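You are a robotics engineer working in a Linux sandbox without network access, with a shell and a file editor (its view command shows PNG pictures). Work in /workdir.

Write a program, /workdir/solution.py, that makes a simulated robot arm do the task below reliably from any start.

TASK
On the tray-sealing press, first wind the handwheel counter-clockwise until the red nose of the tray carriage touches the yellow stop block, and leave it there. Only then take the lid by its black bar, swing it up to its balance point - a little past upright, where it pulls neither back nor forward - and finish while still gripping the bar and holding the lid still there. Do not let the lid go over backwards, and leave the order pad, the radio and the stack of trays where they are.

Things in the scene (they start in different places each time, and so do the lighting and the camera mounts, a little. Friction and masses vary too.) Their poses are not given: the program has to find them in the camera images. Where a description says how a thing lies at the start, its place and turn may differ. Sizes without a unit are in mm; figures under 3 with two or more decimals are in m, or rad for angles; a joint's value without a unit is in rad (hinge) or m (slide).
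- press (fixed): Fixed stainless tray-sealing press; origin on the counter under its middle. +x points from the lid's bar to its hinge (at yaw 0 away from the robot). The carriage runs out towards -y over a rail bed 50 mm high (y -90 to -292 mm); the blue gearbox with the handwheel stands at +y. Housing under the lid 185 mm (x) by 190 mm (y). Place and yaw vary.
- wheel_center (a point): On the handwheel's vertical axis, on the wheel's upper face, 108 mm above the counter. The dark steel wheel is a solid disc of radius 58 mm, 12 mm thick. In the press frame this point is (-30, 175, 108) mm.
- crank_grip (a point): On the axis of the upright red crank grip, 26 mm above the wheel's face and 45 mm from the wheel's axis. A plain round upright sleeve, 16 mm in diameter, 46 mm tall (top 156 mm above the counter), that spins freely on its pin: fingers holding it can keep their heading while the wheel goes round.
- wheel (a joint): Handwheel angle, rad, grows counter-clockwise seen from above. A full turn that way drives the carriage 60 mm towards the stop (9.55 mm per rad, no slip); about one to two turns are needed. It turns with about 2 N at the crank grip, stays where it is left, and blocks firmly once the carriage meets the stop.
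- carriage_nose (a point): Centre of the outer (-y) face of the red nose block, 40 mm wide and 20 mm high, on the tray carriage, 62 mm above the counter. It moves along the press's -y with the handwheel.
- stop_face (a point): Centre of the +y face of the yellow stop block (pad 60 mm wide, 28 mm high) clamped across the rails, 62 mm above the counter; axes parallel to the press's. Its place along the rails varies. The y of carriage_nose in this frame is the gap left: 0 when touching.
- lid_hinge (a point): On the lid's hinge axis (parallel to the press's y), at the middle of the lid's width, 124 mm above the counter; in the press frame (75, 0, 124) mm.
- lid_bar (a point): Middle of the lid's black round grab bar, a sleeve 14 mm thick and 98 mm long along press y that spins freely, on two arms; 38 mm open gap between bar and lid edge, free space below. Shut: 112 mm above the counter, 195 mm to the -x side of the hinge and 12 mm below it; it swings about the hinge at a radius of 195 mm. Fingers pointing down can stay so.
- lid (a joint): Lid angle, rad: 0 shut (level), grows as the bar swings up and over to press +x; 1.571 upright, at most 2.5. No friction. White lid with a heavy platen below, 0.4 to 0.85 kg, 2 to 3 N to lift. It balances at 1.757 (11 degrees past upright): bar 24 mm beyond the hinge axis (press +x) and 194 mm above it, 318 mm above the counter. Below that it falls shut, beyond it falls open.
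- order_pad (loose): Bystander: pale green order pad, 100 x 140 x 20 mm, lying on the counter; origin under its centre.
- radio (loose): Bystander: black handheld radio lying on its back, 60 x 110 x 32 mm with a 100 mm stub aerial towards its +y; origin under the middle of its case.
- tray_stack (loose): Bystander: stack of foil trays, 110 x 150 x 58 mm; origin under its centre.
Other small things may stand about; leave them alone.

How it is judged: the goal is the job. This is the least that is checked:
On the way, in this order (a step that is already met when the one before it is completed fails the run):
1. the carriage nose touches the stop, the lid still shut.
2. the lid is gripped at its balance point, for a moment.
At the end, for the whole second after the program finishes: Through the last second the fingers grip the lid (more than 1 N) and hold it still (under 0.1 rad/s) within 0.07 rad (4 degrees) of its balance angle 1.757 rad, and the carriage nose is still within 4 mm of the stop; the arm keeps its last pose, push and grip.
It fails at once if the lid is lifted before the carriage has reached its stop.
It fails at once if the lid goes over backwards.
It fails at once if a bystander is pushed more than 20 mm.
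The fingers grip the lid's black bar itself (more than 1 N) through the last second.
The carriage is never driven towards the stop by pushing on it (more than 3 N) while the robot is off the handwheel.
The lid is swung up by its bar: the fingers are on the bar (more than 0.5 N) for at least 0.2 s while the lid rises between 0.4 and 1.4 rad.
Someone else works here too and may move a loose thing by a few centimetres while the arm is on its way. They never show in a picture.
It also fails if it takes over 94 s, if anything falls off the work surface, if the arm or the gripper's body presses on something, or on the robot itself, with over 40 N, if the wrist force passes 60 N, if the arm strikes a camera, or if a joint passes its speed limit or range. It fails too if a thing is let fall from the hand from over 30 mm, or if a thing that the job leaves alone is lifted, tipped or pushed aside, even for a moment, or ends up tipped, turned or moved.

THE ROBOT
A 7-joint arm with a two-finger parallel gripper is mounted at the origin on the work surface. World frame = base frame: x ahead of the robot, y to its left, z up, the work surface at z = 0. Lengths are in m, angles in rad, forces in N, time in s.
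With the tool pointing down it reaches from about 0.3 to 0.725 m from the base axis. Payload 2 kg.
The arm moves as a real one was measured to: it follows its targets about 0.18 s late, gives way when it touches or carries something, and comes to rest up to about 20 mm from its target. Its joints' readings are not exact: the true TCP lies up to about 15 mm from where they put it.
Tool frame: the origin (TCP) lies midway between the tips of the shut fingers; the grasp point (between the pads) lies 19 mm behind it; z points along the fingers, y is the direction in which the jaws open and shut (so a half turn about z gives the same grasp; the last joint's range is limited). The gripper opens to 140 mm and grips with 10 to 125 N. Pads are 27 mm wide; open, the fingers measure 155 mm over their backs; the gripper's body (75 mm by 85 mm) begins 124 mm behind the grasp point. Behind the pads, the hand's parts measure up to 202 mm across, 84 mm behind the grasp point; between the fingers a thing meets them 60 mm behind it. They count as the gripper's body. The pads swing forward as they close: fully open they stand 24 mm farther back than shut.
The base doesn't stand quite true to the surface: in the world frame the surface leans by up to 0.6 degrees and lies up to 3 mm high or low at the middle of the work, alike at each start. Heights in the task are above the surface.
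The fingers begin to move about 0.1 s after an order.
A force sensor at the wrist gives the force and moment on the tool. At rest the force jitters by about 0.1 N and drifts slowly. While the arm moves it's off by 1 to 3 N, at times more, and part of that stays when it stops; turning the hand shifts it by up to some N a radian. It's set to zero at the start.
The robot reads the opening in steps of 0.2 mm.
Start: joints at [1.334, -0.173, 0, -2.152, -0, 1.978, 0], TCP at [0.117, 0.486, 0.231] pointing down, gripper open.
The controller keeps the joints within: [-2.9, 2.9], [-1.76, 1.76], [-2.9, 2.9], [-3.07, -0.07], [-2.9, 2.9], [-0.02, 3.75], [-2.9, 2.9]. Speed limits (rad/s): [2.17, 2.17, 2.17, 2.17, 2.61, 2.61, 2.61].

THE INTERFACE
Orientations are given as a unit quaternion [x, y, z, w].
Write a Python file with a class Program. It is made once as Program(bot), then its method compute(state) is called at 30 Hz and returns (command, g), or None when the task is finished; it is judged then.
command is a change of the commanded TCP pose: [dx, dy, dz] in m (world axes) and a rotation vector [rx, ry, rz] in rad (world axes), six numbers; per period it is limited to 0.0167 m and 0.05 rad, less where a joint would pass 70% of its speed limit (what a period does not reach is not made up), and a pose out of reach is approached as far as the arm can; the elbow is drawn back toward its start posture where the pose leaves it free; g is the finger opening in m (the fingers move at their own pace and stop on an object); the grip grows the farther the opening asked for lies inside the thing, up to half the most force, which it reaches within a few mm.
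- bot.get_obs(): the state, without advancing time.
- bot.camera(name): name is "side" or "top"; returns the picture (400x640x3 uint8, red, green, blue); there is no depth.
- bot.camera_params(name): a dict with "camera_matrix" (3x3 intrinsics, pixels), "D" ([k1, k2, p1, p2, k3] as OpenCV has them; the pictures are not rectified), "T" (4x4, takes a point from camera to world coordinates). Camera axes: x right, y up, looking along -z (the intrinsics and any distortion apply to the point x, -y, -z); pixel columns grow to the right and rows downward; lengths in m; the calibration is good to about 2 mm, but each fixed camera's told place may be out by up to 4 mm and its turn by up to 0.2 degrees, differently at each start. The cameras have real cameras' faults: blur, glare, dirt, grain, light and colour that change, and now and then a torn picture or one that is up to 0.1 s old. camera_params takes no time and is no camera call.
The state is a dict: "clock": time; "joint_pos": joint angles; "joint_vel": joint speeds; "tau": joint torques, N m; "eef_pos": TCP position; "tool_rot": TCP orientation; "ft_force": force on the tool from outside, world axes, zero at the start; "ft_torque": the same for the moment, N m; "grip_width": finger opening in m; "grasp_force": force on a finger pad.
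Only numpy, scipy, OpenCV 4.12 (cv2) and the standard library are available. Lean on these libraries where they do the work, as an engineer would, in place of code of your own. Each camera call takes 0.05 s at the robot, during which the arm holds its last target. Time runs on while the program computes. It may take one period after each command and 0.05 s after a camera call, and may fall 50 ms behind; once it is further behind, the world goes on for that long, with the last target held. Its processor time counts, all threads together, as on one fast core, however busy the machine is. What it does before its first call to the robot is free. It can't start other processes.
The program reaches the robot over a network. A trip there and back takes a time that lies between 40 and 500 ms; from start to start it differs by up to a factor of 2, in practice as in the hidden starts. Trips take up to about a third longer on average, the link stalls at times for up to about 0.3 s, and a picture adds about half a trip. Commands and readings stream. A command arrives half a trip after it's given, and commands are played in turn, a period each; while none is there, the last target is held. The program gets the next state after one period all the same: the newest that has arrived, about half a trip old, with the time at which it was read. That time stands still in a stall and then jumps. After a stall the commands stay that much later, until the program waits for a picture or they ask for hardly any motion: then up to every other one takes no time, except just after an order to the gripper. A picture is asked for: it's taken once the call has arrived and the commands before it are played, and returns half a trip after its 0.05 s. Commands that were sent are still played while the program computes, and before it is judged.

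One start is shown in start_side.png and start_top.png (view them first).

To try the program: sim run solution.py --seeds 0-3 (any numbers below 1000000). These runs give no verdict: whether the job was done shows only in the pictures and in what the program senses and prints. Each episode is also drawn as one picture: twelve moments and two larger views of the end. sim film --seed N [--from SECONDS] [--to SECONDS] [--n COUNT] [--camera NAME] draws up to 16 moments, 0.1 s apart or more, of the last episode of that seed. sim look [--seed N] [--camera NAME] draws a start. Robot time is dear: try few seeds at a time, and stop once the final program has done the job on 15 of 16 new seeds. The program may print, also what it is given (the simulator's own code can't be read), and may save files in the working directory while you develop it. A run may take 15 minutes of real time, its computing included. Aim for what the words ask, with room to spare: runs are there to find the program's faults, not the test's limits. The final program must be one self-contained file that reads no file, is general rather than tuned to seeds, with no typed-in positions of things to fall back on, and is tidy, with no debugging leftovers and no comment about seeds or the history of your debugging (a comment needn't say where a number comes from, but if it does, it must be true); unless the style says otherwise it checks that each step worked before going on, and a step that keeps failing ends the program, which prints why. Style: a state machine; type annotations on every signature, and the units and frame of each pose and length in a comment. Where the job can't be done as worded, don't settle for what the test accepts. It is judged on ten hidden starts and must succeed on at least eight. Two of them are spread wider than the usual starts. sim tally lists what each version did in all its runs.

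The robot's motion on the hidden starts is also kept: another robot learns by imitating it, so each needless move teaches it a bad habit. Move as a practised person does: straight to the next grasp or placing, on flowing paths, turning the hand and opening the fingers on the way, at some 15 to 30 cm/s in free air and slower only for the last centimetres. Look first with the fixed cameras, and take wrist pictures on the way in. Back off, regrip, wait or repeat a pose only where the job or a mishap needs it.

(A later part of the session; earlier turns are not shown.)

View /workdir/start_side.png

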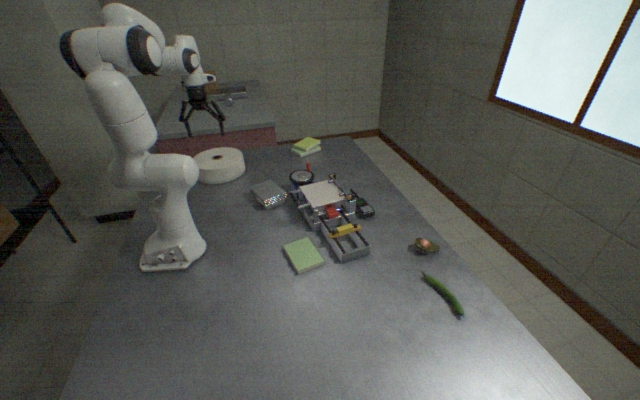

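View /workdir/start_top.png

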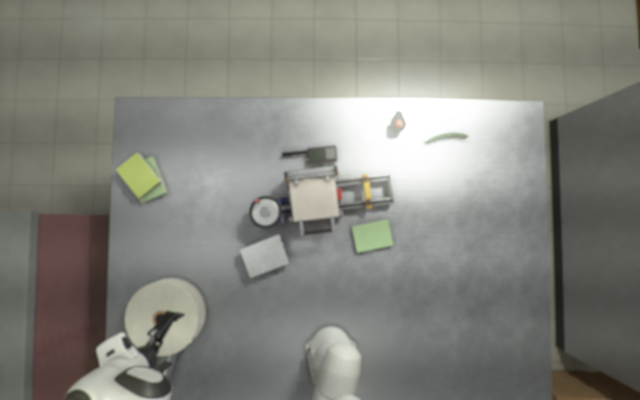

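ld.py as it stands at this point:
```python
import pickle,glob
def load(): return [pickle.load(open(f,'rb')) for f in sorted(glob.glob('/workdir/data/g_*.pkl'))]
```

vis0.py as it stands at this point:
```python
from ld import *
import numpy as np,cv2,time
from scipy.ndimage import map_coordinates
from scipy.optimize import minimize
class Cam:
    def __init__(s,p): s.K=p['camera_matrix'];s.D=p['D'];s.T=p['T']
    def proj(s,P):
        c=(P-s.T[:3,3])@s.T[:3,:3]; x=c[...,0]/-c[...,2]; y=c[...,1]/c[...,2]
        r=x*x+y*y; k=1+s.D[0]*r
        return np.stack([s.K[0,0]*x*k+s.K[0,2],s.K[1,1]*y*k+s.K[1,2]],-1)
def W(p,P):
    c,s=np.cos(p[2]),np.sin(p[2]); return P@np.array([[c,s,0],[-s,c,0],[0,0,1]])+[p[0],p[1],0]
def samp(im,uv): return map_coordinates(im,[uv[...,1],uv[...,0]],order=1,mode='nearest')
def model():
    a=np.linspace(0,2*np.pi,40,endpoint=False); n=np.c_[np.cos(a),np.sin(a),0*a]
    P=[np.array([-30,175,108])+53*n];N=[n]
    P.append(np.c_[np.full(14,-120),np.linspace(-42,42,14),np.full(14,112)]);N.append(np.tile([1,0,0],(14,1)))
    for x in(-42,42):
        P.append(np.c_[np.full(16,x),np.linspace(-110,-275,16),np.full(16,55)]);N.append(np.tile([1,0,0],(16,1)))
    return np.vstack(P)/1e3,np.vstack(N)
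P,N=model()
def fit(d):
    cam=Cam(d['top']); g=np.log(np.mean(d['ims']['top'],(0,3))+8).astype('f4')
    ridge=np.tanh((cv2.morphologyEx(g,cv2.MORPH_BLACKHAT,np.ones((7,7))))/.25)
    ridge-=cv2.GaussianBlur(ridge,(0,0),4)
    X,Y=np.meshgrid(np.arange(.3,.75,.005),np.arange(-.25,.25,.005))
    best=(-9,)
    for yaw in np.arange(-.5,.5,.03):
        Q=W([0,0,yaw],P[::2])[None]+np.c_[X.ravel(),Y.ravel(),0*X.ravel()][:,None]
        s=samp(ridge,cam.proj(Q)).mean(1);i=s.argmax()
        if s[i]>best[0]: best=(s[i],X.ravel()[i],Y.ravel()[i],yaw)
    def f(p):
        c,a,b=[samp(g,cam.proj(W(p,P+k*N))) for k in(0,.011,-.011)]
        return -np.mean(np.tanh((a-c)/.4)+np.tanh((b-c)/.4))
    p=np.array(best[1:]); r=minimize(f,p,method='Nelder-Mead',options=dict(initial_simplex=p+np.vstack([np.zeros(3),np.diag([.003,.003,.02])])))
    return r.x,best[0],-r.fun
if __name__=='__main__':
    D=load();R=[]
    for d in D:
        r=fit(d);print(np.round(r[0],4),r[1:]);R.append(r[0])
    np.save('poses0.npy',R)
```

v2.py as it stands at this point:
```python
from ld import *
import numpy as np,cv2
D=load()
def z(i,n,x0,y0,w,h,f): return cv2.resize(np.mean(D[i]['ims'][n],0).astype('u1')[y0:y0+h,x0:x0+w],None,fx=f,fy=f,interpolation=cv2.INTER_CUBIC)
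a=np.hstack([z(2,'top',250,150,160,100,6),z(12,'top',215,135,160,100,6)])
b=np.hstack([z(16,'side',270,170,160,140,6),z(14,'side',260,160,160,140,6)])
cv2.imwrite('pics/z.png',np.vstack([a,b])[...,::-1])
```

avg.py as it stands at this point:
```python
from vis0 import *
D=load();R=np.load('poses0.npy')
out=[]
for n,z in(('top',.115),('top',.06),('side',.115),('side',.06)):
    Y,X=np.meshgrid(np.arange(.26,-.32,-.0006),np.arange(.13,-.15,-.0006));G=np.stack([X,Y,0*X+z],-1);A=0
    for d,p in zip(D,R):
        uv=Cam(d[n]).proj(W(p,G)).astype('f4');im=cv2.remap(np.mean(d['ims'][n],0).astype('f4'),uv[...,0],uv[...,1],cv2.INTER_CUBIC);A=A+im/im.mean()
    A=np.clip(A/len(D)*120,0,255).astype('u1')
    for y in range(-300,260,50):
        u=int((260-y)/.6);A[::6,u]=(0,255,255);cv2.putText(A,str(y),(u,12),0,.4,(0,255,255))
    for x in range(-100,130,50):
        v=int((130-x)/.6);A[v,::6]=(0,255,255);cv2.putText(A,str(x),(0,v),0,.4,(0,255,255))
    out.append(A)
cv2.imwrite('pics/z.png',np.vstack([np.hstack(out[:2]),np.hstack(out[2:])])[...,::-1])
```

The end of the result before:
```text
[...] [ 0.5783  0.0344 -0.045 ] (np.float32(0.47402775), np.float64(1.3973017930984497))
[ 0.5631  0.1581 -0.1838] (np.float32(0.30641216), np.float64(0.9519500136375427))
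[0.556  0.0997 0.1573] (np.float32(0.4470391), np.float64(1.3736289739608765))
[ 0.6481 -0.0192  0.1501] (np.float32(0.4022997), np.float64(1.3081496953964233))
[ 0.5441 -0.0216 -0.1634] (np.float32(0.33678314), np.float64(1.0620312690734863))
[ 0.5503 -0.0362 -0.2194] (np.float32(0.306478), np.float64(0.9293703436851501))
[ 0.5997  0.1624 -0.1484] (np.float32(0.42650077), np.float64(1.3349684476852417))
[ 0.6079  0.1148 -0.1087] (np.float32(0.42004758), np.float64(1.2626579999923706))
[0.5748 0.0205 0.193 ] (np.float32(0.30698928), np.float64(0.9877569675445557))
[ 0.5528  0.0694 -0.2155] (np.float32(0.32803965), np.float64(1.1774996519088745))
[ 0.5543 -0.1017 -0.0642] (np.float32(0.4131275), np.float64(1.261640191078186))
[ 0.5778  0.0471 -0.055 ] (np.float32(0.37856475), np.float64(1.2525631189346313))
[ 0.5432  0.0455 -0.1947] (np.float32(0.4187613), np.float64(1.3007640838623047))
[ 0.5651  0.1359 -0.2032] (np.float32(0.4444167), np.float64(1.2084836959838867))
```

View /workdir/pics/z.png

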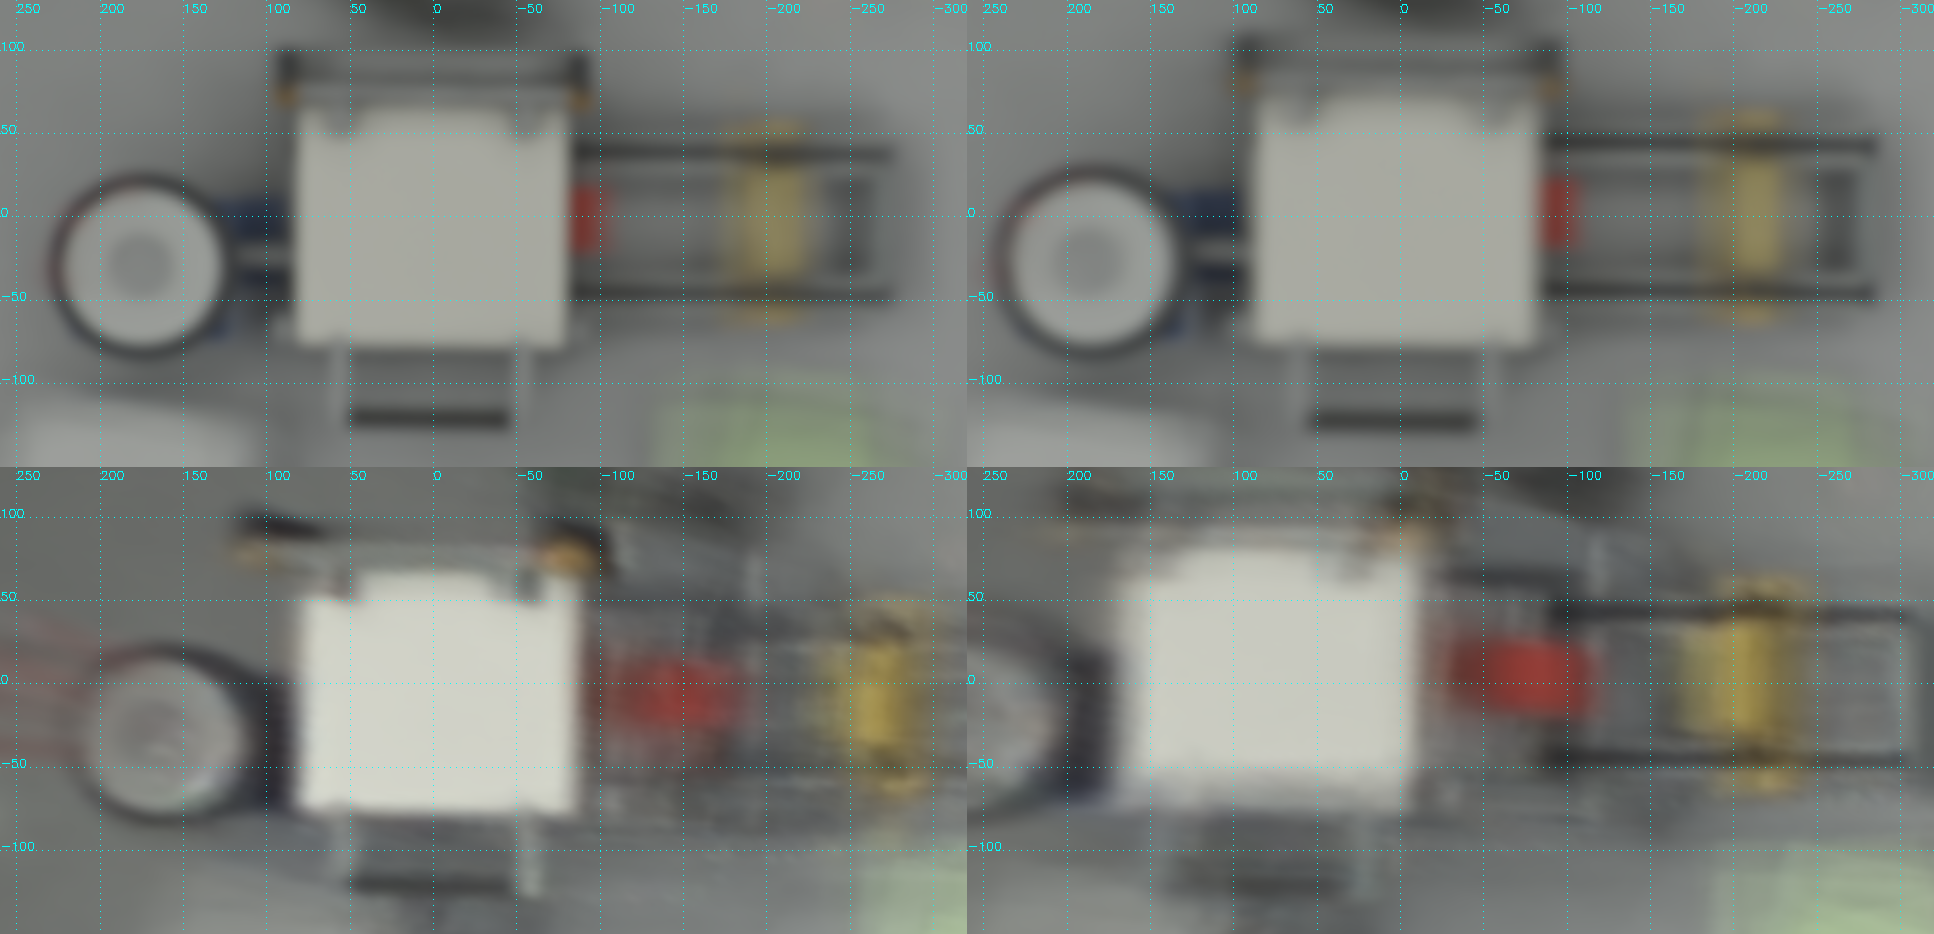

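```bash
cd /workdir; cat > exp1.py <<'E'
import numpy as np, cv2, time, pickle
from scipy.spatial.transform import Rotation as Rot
exec(open('/workdir/vis0.py').read().split("if __name__")[0].replace('from ld import *',''))
def mj(t): return t**3*(10-15*t+6*t*t)
class Program:
    def __init__(s, bot):
        s.bot=bot; o=bot.get_obs(); s.d={'log':[],'pics':[],'ims':{}}
        for n in ('side','top'): s.d[n]=bot.camera_params(n); s.d['ims'][n]=[bot.camera(n)]
        s.d['obs']=o
        s.p=o['eef_pos'].copy(); s.R=Rot.from_quat(o['tool_rot']); s.g=.14; s.gen=s.run()
    def pic(s):
        s.d['pics'].append(dict(side=s.bot.camera('side'),top=s.bot.camera('top'),obs=s.bot.get_obs()))
    def go(s,p,h,T):
        p0,R0=s.p.copy(),s.R; R1=Rot.from_euler('xz',[np.pi,h+np.pi/2]); rv=(R1*R0.inv()).as_rotvec(); n=int(T*30)
        for i in range(1,n+1): k=mj(i/n); yield p0+(p-p0)*k,Rot.from_rotvec(rv*k)*R0
    def wait(s,T):
        for i in range(int(T*30)): yield s.p,s.R
    def run(s):
        pose=fit(s.d)[0]; s.d['pose']=pose
        c=W(pose,np.array([-.03,.175,.20])); s.g=.06
        yield from s.go(c+[.045,0,0],pose[2],2.5); yield from s.wait(1.2); s.pic()
        a=0
        for w in [2.0]*95:
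            a+=w/30; yield c+.045*np.array([np.cos(a),np.sin(a),0]),s.R
        yield from s.wait(1)
        yield from s.go(W(pose,np.array([-.12,0,.17])),pose[2],1.5); yield from s.wait(1); s.pic()
        yield from s.go(W(pose,np.array([.099,0,.30])),pose[2],2); yield from s.wait(1.5); s.pic()
    def compute(s,st):
        try: p,R=next(s.gen)
        except StopIteration:
            pickle.dump(s.d,open('/workdir/data/e1_%d.pkl'%time.time_ns(),'wb')); return None
        cmd=np.r_[p-s.p,(R*s.R.inv()).as_rotvec()]; s.p,s.R=p.copy(),R
        s.d['log'].append(dict(st,p=s.p,q=R.as_quat())); return cmd,s.g
E
sim run exp1.py --seeds 0-2
cat > p1.py <<'E'
import pickle,glob,numpy as np
try:
    import matplotlib; print('mpl')
except Exception as e: print(e)
E
python3 p1.py
```

```text
seed 0: ran (17.43 s, 0.92 s of it while the program computed)
  peaks (forces smoothed over 0.04 s; joint_speed as a share of its limit): {'wrist_N': 1.2, 'joint_speed': 0.53}
seed 1: ran (17.47 s, 0.88 s of it while the program computed)
  peaks (forces smoothed over 0.04 s; joint_speed as a share of its limit): {'wrist_N': 1.17, 'joint_speed': 0.48}
seed 2: ran (17.26 s, 0.95 s of it while the program computed)
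  peaks (forces smoothed over 0.04 s; joint_speed as a share of its limit): {'wrist_N': 2.23, 'joint_speed': 0.6}
seed 0 drawn, picture: /workdir/pics/film_23_0.png
seed 1 drawn, picture: /workdir/pics/film_23_1.png
seed 2 drawn, picture: /workdir/pics/film_23_2.png
3 run
No module named 'matplotlib'
```

```bash
cd /workdir; cat > plot.py <<'E'
import numpy as np,cv2
COL=[(0,0,220),(0,150,0),(220,0,0),(0,0,0),(200,0,200),(0,160,200)]
def panel(t,Y,title,w=950,h=230,marks=()):
    im=np.full((h,w,3),255,'u1');Y=np.asarray(Y,float).reshape(len(t),-1);lo,hi=np.nanmin(Y),np.nanmax(Y)+1e-9
    fx=lambda x:50+(x-t[0])/(t[-1]-t[0])*(w-60);fy=lambda y:h-15-(y-lo)/(hi-lo)*(h-35)
    st=10**np.floor(np.log10((hi-lo)/2));st*=1 if (hi-lo)/st<7 else 2 if (hi-lo)/st<14 else 5
    for y in np.arange(np.ceil(lo/st)*st,hi,st): cv2.line(im,(50,int(fy(y))),(w,int(fy(y))),(220,)*3);cv2.putText(im,'%.3g'%round(y,6),(0,int(fy(y))+4),0,.4,0)
    for x in range(int(t[0])+1,int(t[-1])+1): cv2.line(im,(int(fx(x)),20),(int(fx(x)),h-15),(230,)*3);cv2.putText(im,str(x),(int(fx(x))-4,h-3),0,.35,0)
    for x in marks: cv2.line(im,(int(fx(x)),20),(int(fx(x)),h-15),(0,200,255))
    for k in range(Y.shape[1]):
        ok=np.isfinite(Y[:,k]); cv2.polylines(im,[np.c_[fx(t),fy(Y[:,k])][ok].astype('i4')],False,COL[k%6],1,cv2.LINE_AA)
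    cv2.putText(im,title,(60,14),0,.5,0);return im
E
cat > p1.py <<'E'
import pickle,glob
from plot import *
from scipy.spatial.transform import Rotation as Rot
cols=[]
for f in sorted(glob.glob('data/e1_*'))[::2]:
    d=pickle.load(open(f,'rb'));L=d['log'];A=lambda k:np.array([l[k] for l in L]);t=A('clock')
    cols.append(np.vstack([panel(t,A('p'),'cmd'),panel(t,(A('eef_pos')-A('p'))*1e3,'meas-cmd'),panel(t[9:],(A('eef_pos')[9:]-A('p')[:-9])*1e3,'meas-cmd(-9)'),panel(t,(Rot.from_quat(A('tool_rot'))*Rot.from_quat(A('q')).inv()).as_rotvec().clip(-.05,.05),'rot'),panel(t,A('ft_force'),'F'),panel(t,A('ft_torque'),'M')]))
cv2.imwrite('pics/z.png',np.hstack(cols))
from vis0 import *
rows=[]
for f in sorted(glob.glob('data/e1_*')):
    d=pickle.load(open(f,'rb'));row=[]
    for pc in [dict(side=d['ims']['side'][0],top=d['ims']['top'][0],obs=d['obs'])]+d['pics']:
      o=pc['obs'];R=Rot.from_quat(o['tool_rot']);print(o['eef_pos'].round(4),o['grip_width'],o['joint_pos'].round(2))
      for n in('side','top'):
        cam=Cam(d[n]);c=np.round(cam.proj(o['eef_pos']+[0,0,.05])).astype(int);x0,y0=c-[32,40]
        im=cv2.resize(cv2.copyMakeBorder(pc[n],50,50,50,50,0)[y0+50:y0+130,x0+50:x0+114],None,fx=4,fy=4,interpolation=cv2.INTER_CUBIC);im=np.clip(im*(120/im.mean()),0,255).astype('u1')
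        w=o['grip_width']/2
        for q in([0,w,0],[0,-w,0],[0,0,-.143],[0,0,0]):
            u=(cam.proj(o['eef_pos']+R.apply(q))-[x0,y0]+.5)*4-.5;cv2.circle(im,tuple(np.round(u).astype(int)),2,(0,255,0),-1)
        row.append(im)
    rows.append(np.hstack(row))
cv2.imwrite('pics/z2.png',np.vstack(rows)[...,::-1])
E
python3 p1.py
```

View /workdir/pics/z.png

View /workdir/pics/z2.png

View /workdir/pics/film_23_2.png

```text
[0.1171 0.4852 0.2296] 0.139957 [ 1.33 -0.17  0.   -2.15 -0.    1.98  0.  ]
[0.6786 0.107  0.1924] 0.060031 [ 0.34  0.44 -0.24 -1.46  0.12  1.89 -1.3 ]
[ 0.5124 -0.0462  0.1665] 0.060031 [-0.   -0.06 -0.09 -2.19  0.01  2.11 -1.46]
[ 0.7275 -0.089   0.2968] 0.060031 [-0.12  0.83 -0.02 -0.53  0.02  1.35 -1.49]
[0.1171 0.4852 0.2296] 0.139957 [ 1.33 -0.17  0.   -2.15 -0.    1.98  0.  ]
[0.6733 0.1717 0.1931] 0.060031 [ 0.41  0.46 -0.21 -1.42  0.11  1.88 -1.16]
[0.5013 0.0232 0.1666] 0.060031 [ 0.12 -0.1  -0.08 -2.23  0.01  2.12 -1.28]
[ 0.7136 -0.0305  0.296 ] 0.060031 [-0.02  0.6  -0.04 -0.93  0.02  1.53 -1.37]
[0.1171 0.4852 0.2296] 0.139957 [ 1.33 -0.17  0.   -2.15  0.    1.98 -0.  ]
[0.5571 0.1866 0.1945] 0.060031 [ 0.58  0.11 -0.27 -1.92  0.04  2.03 -1.5 ]
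[ 0.4682 -0.0037  0.1665] 0.060031 [ 0.13 -0.19 -0.13 -2.34 -0.02  2.12 -1.78]
[0.6795 0.0435 0.2953] 0.060031 [ 0.09  0.42 -0.03 -1.22  0.01  1.64 -1.77]
```

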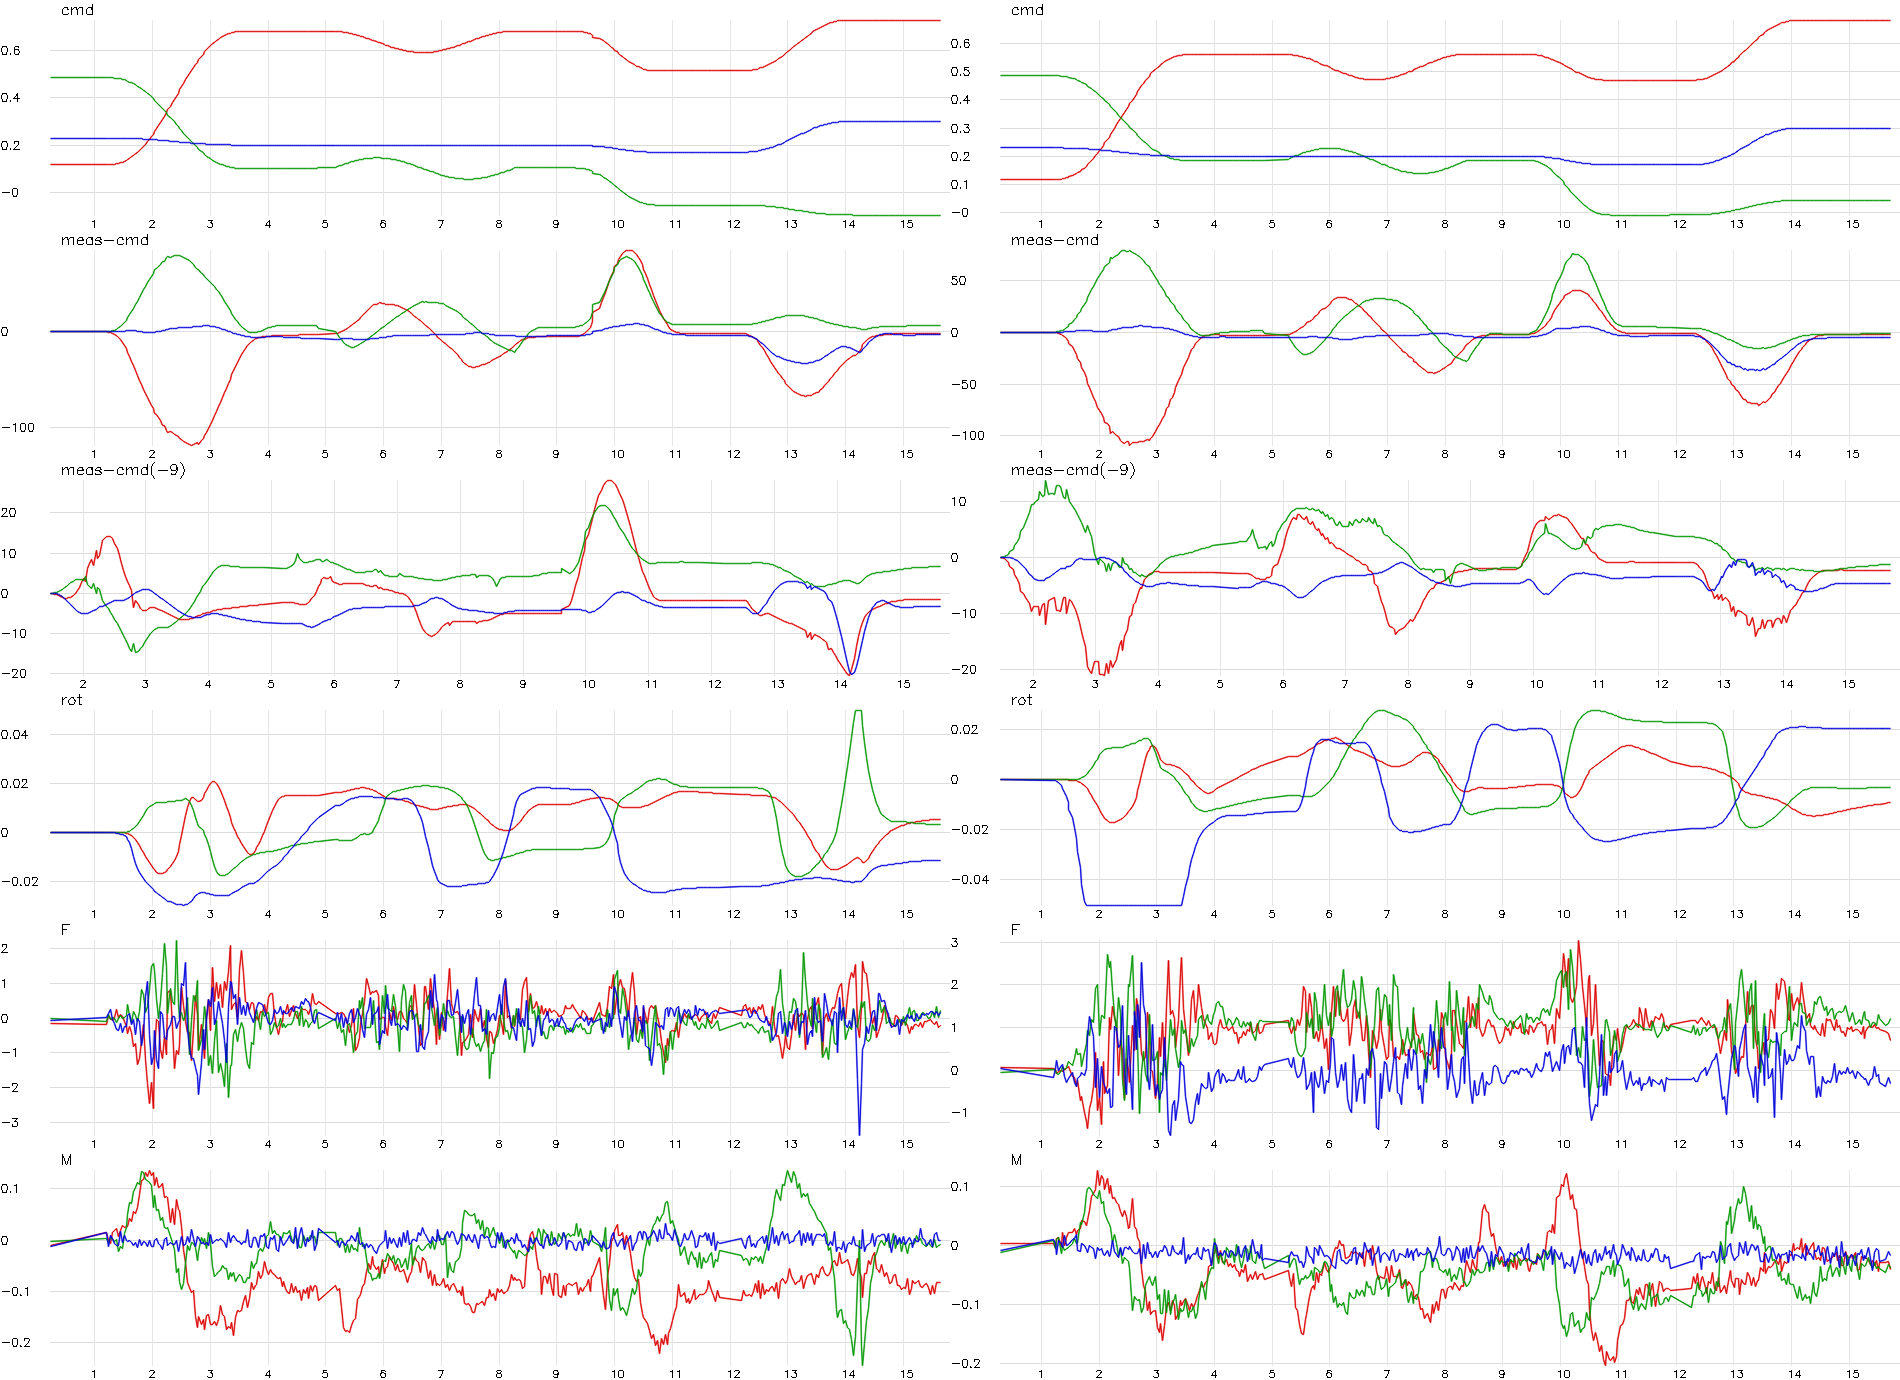

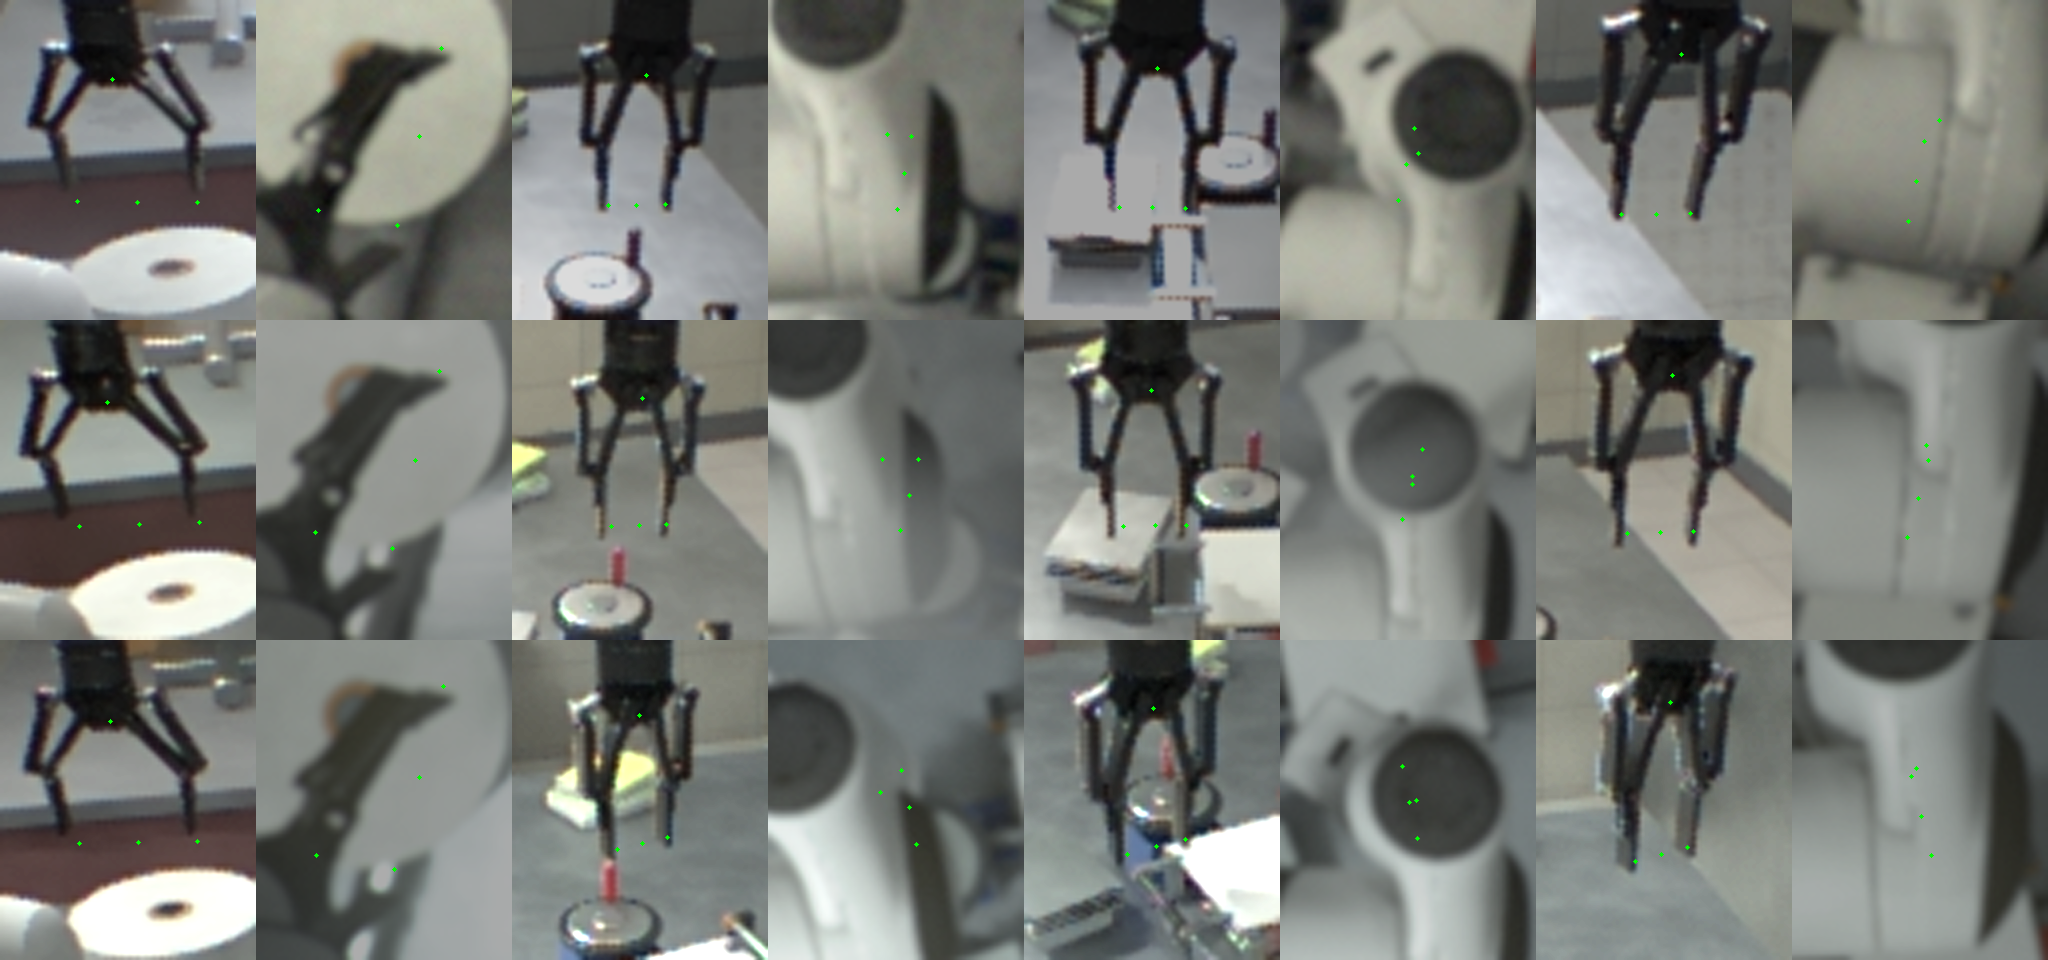

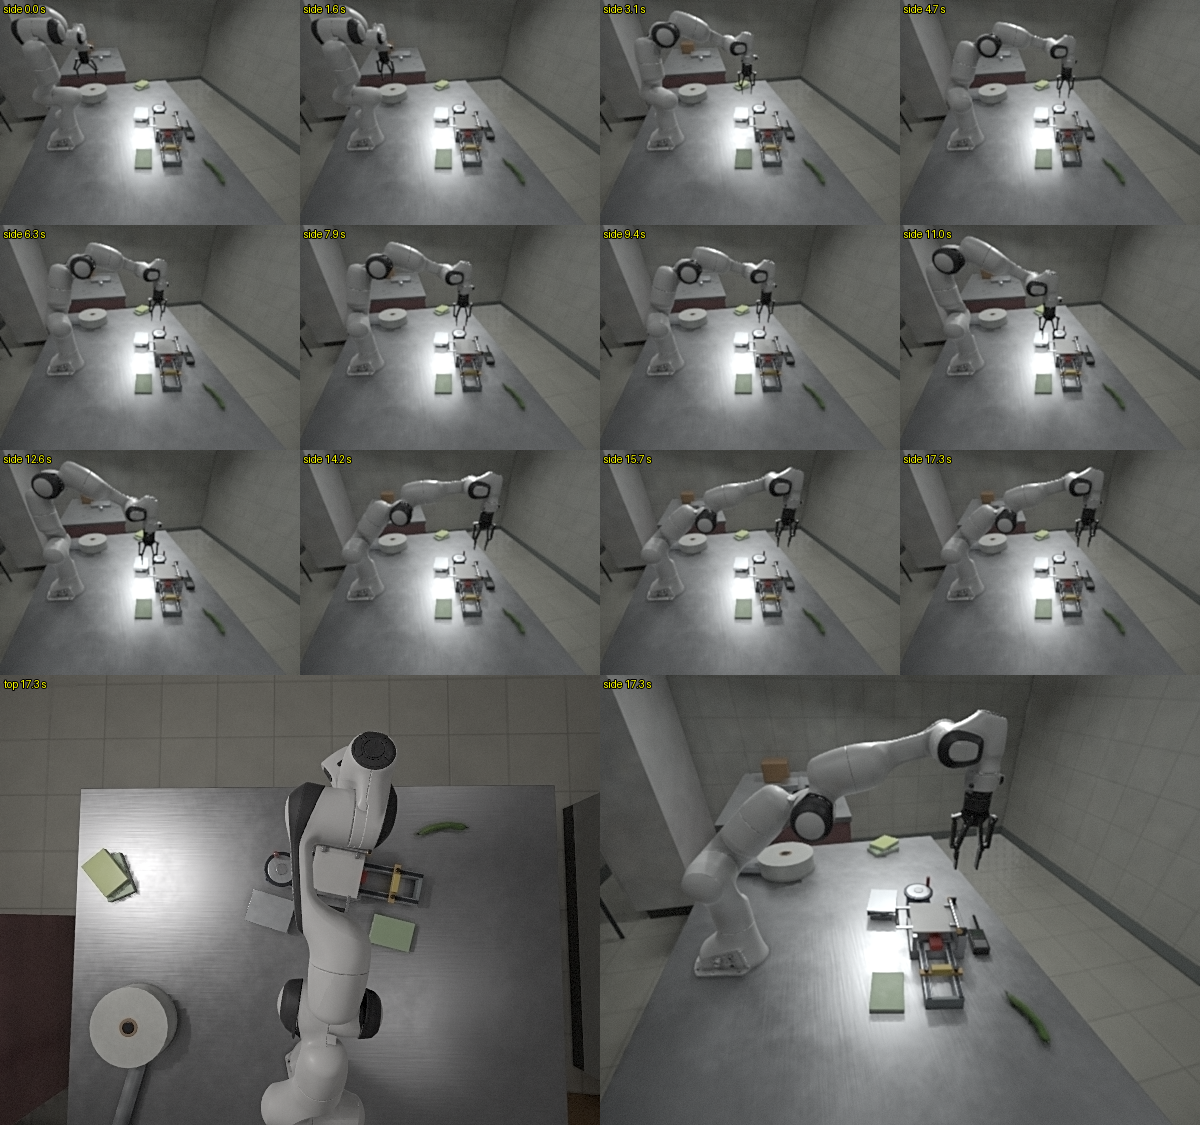

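```bash
cd /workdir; cat > part_vis.py <<'E'
"""Wind the press's carriage to its stop, then hold the lid at its balance point.

Units are m, rad, s and N. Frames:
  world  the robot's base frame, as the top camera sees it;
  arm    the base frame as the joint readings give it (world = arm + hand offset);
  press  origin on the counter under the press, +x from bar to hinge, z up;
  tool   origin at the TCP, z along the fingers, y along the jaws' travel.
"""
from __future__ import annotations

from collections import deque
from dataclasses import dataclass
from enum import Enum, auto
from itertools import product
from typing import Any, Callable, Optional

import cv2
import numpy as np
from scipy.interpolate import BPoly
from scipy.ndimage import gaussian_filter1d, map_coordinates
from scipy.optimize import least_squares, minimize
from scipy.spatial.transform import Rotation

Array = np.ndarray

cv2.setNumThreads(1)

# The press: m, press frame; angles in rad.
WHEEL_CENTRE = np.array([-0.030, 0.175, 0.108])
RIM_RADIUS = 0.053          # middle of the wheel's dark rim
CRANK_RADIUS = 0.045
CRANK_TOP = 0.156
FEED = 0.00955              # carriage travel, m per rad of the wheel
HINGE = np.array([0.075, 0.0, 0.124])
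BAR_SHUT = np.array([-0.120, 0.0, 0.112])
BALANCE = 1.757
LID_FRONT_X, LID_HALF_Y, LID_Z = -0.077, 0.080, 0.114
RAIL_X, RAIL_Z = 0.0435, 0.054
NOSE_BOTTOM, NOSE_TOP, STOP_TOP = 0.052, 0.072, 0.076

UP = np.array([0.0, 0.0, 1.0])


class Failure(Exception):
    """A step did not work and the job cannot go on."""


# ---------------------------------------------------------------- vision

class Camera:
    """A fixed camera and its picture of the scene before the arm moved."""

    def __init__(self, params: dict[str, Array], frames: list[Array]) -> None:
        self.matrix = np.asarray(params["camera_matrix"], float)
        self.distortion = np.asarray(params["D"], float)
        pose = np.asarray(params["T"], float)
        self.position = pose[:3, 3]                     # m, world
        self.axes = pose[:3, :3] * [1.0, -1.0, -1.0]    # OpenCV camera axes in the world
        self.shift = np.zeros(2)                        # px, corrects the told pose
        self.scene = np.median(np.float32(frames), axis=0)
        self.log_grey = np.log(self.scene.mean(axis=2) + 8.0)

    def project(self, points: Array) -> Array:
        """Pixels (column, row) of points (m, world)."""
        local = ((points - self.position) @ self.axes).reshape(-1, 3)
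        pixels, _ = cv2.projectPoints(local, np.zeros(3), np.zeros(3), self.matrix, self.distortion)
        return pixels.reshape(*points.shape[:-1], 2) + self.shift

    def sample(self, image: Array, points: Array) -> Array:
        """Values of a one-channel image at points (m, world)."""
        pixels = self.project(points)
        return map_coordinates(image, [pixels[..., 1], pixels[..., 0]], order=1, mode="nearest")

    def tints(self) -> tuple[Array, Array]:
        """Redness and yellowness of the scene, with the light's own colour taken out."""
        smooth = cv2.GaussianBlur(self.scene, (0, 0), 0.6)
        rows, columns = smooth.shape[:2]
        middle = smooth[rows // 4:-rows // 4:2, columns // 4:-columns // 4:2].reshape(-1, 3) + 1.0
        light = np.median(middle / middle.mean(axis=1, keepdims=True), axis=0)
        red, green, blue = np.moveaxis(smooth / light, 2, 0)
        level = cv2.blur(smooth.mean(axis=2), (41, 41)) + 10.0
        return (red - np.maximum(green, blue) - np.abs(green - blue)) / level, (green - blue) / level


@dataclass
class Press:
    """Where the press stands: x, y in m and yaw in rad, world frame."""
    x: float
    y: float
    yaw: float

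    def turn(self, vectors: Array) -> Array:
        """Vectors from the press frame to the world frame."""
        c, s = np.cos(self.yaw), np.sin(self.yaw)
        return vectors @ np.array([[c, s, 0.0], [-s, c, 0.0], [0.0, 0.0, 1.0]])

    def to_world(self, points: Array) -> Array:
        """Points (m) from the press frame to the world frame."""
        return self.turn(points) + [self.x, self.y, 0.0]


def radial(angle: Array | float) -> Array:
    """Level unit vectors at the given headings (rad)."""
    return np.stack([np.cos(angle), np.sin(angle), np.zeros_like(angle)], axis=-1)


def grid(xs: Array, ys: Array, z: float) -> Array:
    """Points (m) of a level grid, indexed [x, y]."""
    return np.stack(np.meshgrid(xs, ys, [z], indexing="ij"), axis=-1)[:, :, 0]


def dark_lines() -> tuple[Array, Array]:
    """Points (m, press frame) on the wheel's rim, the bar and the rails, and unit vectors across them."""
    spokes = radial(np.linspace(0.0, 2 * np.pi, 40, endpoint=False))
    straight = np.vstack([
        np.linspace(BAR_SHUT - [0, 0.042, 0], BAR_SHUT + [0, 0.042, 0], 14),
        np.linspace([RAIL_X, -0.11, RAIL_Z], [RAIL_X, -0.275, RAIL_Z], 16),
        np.linspace([-RAIL_X, -0.11, RAIL_Z], [-RAIL_X, -0.275, RAIL_Z], 16)])
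    return (np.vstack([WHEEL_CENTRE + RIM_RADIUS * spokes, straight]),
            np.vstack([spokes, radial(np.zeros(len(straight)))]))


def lid_edges() -> tuple[Array, Array]:
    """Points (m, press frame) on the shut lid's three free edges, and their outward normals."""
    points = np.vstack([
        np.linspace([LID_FRONT_X, -0.04, LID_Z], [LID_FRONT_X, 0.04, LID_Z], 10),
        np.linspace([-0.065, LID_HALF_Y, LID_Z], [0.04, LID_HALF_Y, LID_Z], 10),
        np.linspace([-0.065, -LID_HALF_Y, LID_Z], [0.04, -LID_HALF_Y, LID_Z], 10)])
    return points, radial(np.repeat([np.pi, np.pi / 2, -np.pi / 2], 10))


def contrast_pairs() -> Array:
    """Points (m, press frame) that look brighter [0] and darker [1] than each other."""
    lines, across = dark_lines()
    edges, outward = lid_edges()
    return np.stack([
        np.vstack([lines + 0.010 * across, lines - 0.010 * across, edges - 0.005 * outward]),
        np.vstack([lines, lines, edges + 0.005 * outward])])


CONTRAST_PAIRS = contrast_pairs()


def press_match(camera: Camera, press: Press) -> float:
    """How well the press at this pose explains the camera's scene, from -1 to 1."""
    bright, dark = camera.sample(camera.log_grey, press.to_world(CONTRAST_PAIRS))
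    return float(np.mean(np.tanh((bright - dark) / 0.4)))


def climb(score: Callable[[Array], float], start: Array, steps: list[float]) -> tuple[Array, float]:
    """The local maximum of score near start, and its height; steps are the parameters' scales."""
    simplex = np.vstack([np.zeros(len(steps)), np.eye(len(steps))])
    result = minimize(lambda k: -score(start + k * steps), simplex[0], method="Nelder-Mead",
                      options={"initial_simplex": simplex, "xatol": 0.05, "fatol": 1e-3})
    return start + result.x * steps, -float(result.fun)


def find_press(top: Camera) -> tuple[Press, float]:
    """The press's pose and match: its dark lines are searched for in a plan view, then refined."""
    cell, half = 0.005, 60                              # m per cell; cells from a template's centre
    xs, ys = np.arange(0.0, 1.1, cell), np.arange(-0.7, 0.7, cell)      # m, world
    ridges = np.tanh(cv2.morphologyEx(top.log_grey, cv2.MORPH_BLACKHAT, np.ones((7, 7))) / 0.25)
    plan = top.sample(ridges - cv2.GaussianBlur(ridges, (0, 0), 4), grid(xs, ys, WHEEL_CENTRE[2]))
    lines, _ = dark_lines()
    candidates = []
    for yaw in np.arange(-1.2, 1.2, 0.04):
        template = np.zeros((2 * half + 1, 2 * half + 1), np.float32)
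        cells = np.rint(Press(0.0, 0.0, yaw).turn(lines) / cell).astype(int) + half
        template[cells[:, 0], cells[:, 1]] = 1.0
        _, peak, _, (j, i) = cv2.minMaxLoc(cv2.matchTemplate(plan, template, cv2.TM_CCORR))
        candidates.append((peak, xs[i + half], ys[j + half], yaw))
    fits = [climb(lambda pose: press_match(top, Press(*pose)), np.array(start[1:]), [0.003, 0.003, 0.02])
            for start in sorted(candidates)[-3:]]
    pose, match = max(fits, key=lambda fit: fit[1])
    return Press(*pose), match


def align(camera: Camera, press: Press) -> float:
    """Shift the camera's projection until it sees the press at the given pose; returns the match."""
    def match(shift: Array) -> float:
        camera.shift = shift
        return press_match(camera, press)

    start = max((np.array(shift, float) for shift in product(range(-4, 5), repeat=2)), key=match)
    camera.shift, best = climb(match, start, [0.5, 0.5])
    return best


def find_crank(views: list[tuple[Camera, Array]], press: Press) -> tuple[float, float]:
    """The crank's heading about the wheel's axis (rad, world) and how clearly its red shows."""
    angles = np.radians(np.arange(360.0))
    heights = np.linspace(WHEEL_CENTRE[2] + 0.008, CRANK_TOP - 0.003, 8)
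    foot = press.to_world(WHEEL_CENTRE) * [1, 1, 0] + CRANK_RADIUS * radial(angles)
    points = foot[:, None] + heights[:, None] * UP
    score = sum(camera.sample(red, points).mean(axis=1) for camera, red in views)
    score = gaussian_filter1d(score, 4.0, mode="wrap")
    return float(angles[score.argmax()]), float(score.max() - np.median(score))


def band_edges(camera: Camera, tint: Array, press: Press, z: float, half_width: float) -> tuple[float, float]:
    """Least and greatest y (m, press frame) of the tinted block between the rails, seen at height z."""
    ys = np.arange(-0.29, -0.05, 0.0005)
    strip = grid(np.linspace(-half_width, half_width, 7), ys, z)
    profile = camera.sample(tint, press.to_world(strip)).mean(axis=0)
    peak = profile.argmax()
    outside = np.flatnonzero(profile < (profile[peak] + np.percentile(profile, 30)) / 2)
    return (float(ys[outside[outside < peak].max(initial=0)]),
            float(ys[outside[outside > peak].min(initial=len(ys) - 1)]))
E
cat > t1.py <<'E'
from part_vis import *
from ld import *
import time
D=load();R=np.load('poses0.npy');tiles=[]
for d,r in zip(D,R):
    t0=time.process_time()
    top,side=[Camera(d[n],d['ims'][n]) for n in('top','side')]
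    t1=time.process_time()
    p,m=find_press(top);t2=time.process_time();ms=align(side,p)
    (rt,yt),(rs,ys)=top.tints(),side.tints()
    c=[find_crank(v,p) for v in([(top,rt)],[(side,rs)],[(top,rt),(side,rs)])]
    e=[band_edges(top,rt,p,NOSE_TOP,.012)[0],band_edges(side,rs,p,NOSE_BOTTOM,.012)[0],*band_edges(top,yt,p,STOP_TOP,.02),*band_edges(side,ys,p,STOP_TOP,.02)]
    tear=[np.abs(np.float32(d['ims'][n])-c_.scene).mean((2,3)).max(1).round(0) for n,c_ in(('top',top),('side',side))]
    print(((np.array([p.x,p.y,p.yaw])-r)*1e3).round(1),'%.2f %.2f'%(m,ms),side.shift.round(1),[(round(np.degrees(a)),round(b,2)) for a,b in c],(np.array(e)*1e3).round(0),'%.2f %.2f %.2f'%(t1-t0,t2-t1,time.process_time()-t2),*tear)
E
python3 t1.py
```

```text
[-0.2  0.6 -0.4] 0.58 0.39 [0.3 1.1] [(77, 0.35), (75, 0.45), (75, 0.79)] [-105. -107. -223. -199. -235. -206.] 0.11 0.13 0.07 [1. 1. 0.] [3. 5. 2.]
[-0.1  0.2  0.1] 0.45 0.66 [0.1 0.9] [(50, 0.11), (50, 0.24), (50, 0.36)] [-106. -108. -200. -177. -218. -180.] 0.07 0.12 0.05 [4. 0. 0.] [0. 0. 0.]
[-0.1  0.3 -0.8] 0.66 0.60 [-0.   0.2] [(86, 0.22), (83, 0.27), (85, 0.49)] [-110. -108. -224. -200. -236. -200.] 0.06 0.11 0.06 [1. 1. 1.] [1. 1. 1.]
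[ 0.1  0.2 -0. ] 0.75 0.57 [ 0.8 -0.4] [(20, 0.23), (218, 0.04), (22, 0.2)] [-102. -103. -208. -183. -226. -189.] 0.06 0.10 0.05 [3. 2. 3.] [1. 2. 0.]
[-0.   0.4  0.7] 0.66 0.70 [0.  0.3] [(88, 0.35), (87, 0.44), (88, 0.78)] [-111. -113. -225. -203. -253. -207.] 0.06 0.11 0.05 [11.  8.  9.] [4. 3. 4.]
[0.1 0.5 0.2] 0.61 0.58 [-0.4 -0.9] [(1, 0.17), (3, 0.27), (2, 0.44)] [ -97. -108. -225. -203. -251. -207.] 0.07 0.10 0.05 [0. 0. 0.] [1. 1. 2.]
[-0.2  0.3 -0.7] 0.70 0.70 [-0.4 -0.7] [(75, 0.27), (74, 0.39), (74, 0.66)] [-108. -103. -213. -191. -231. -191.] 0.07 0.10 0.05 [4. 8. 3.] [ 7. 18.  8.]
[ 9.2  0.8 61.4] 0.58 0.56 [-0.7 -0.6] [(81, 0.35), (80, 0.25), (81, 0.61)] [-111. -104. -201. -178. -220. -179.] 0.06 0.10 0.06 [6. 0. 0.] [1. 1. 5.]
[-0.2  0.5  0.5] 0.73 0.62 [-0.3  0.4] [(19, 0.45), (18, 0.58), (19, 1.02)] [ -98. -100. -226. -204. -251. -207.] 0.06 0.10 0.06 [4. 1. 4.] [0. 2. 0.]
[-0.1  0.3  0.5] 0.69 0.52 [-2.6  1.4] [(13, 0.22), (2, 0.21), (10, 0.43)] [ -98.  -97. -199. -174. -210. -177.] 0.08 0.10 0.06 [2. 4. 3.] [5. 2. 1.]
[0.  0.5 0.2] 0.60 0.62 [ 0.7 -0.7] [(39, 0.33), (40, 0.38), (40, 0.71)] [-103. -103. -238. -213. -248. -217.] 0.06 0.11 0.06 [3. 0. 3.] [7. 3. 6.]
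[-0.1  0.2 -1. ] 0.49 0.68 [ 0.8 -0.6] [(96, 0.22), (96, 0.5), (96, 0.73)] [-113. -113. -199. -175. -223. -178.] 0.05 0.10 0.05 [28. 27. 70.] [21. 26. 48.]
[-0.1  0.1 -0.6] 0.72 0.67 [-0.4  0.4] [(94, 0.32), (93, 0.39), (94, 0.7)] [-112. -112. -234. -213. -265. -214.] 0.06 0.10 0.05 [0. 0. 0.] [4. 7. 1.]
[ 0.   0.5 -0.2] 0.64 0.59 [-1.   0.6] [(98, 0.1), (98, 0.06), (98, 0.16)] [-112. -114. -197. -176. -214. -179.] 0.06 0.10 0.05 [1. 2. 2.] [0. 3. 0.]
[0.1 0.1 1.3] 0.57 0.48 [-0.8  1.1] [(62, 0.42), (59, 0.48), (60, 0.9)] [-104. -108. -217. -196. -243. -198.] 0.05 0.10 0.05 [ 8. 13.  2.] [2. 3. 4.]
[0.1 0.4 0.4] 0.65 0.49 [0.2 0.3] [(36, 0.25), (35, 0.19), (36, 0.44)] [-104. -104. -237. -216. -265. -218.] 0.05 0.11 0.05 [1. 5. 0.] [2. 8. 5.]
[-0.2  0.2 -1.4] 0.67 0.70 [ 1.1 -0.1] [(0, 0.29), (355, 0.79), (359, 1.08)] [ -98.  -97. -246. -222. -265. -226.] 0.07 0.12 0.05 [1. 3. 2.] [1. 1. 1.]
[-0.1  0.2 -0.1] 0.69 0.49 [ 1.5 -0.1] [(79, 0.23), (82, 0.33), (81, 0.55)] [-109. -109. -226. -201. -242. -206.] 0.06 0.09 0.06 [4. 4. 7.] [5. 4. 2.]
[-0.1  0.6 -0.1] 0.67 0.60 [-0.3 -0.4] [(43, 0.22), (41, 0.25), (42, 0.47)] [-104. -104. -217. -194. -235. -196.] 0.06 0.10 0.06 [3. 1. 1.] [1. 3. 1.]
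[ 0.   0.1 -0.2] 0.67 0.61 [-0.3  0. ] [(20, 0.39), (20, 0.52), (20, 0.9)] [-101. -102. -208. -188. -241. -189.] 0.08 0.11 0.06 [0. 3. 0.] [2. 0. 0.]
```

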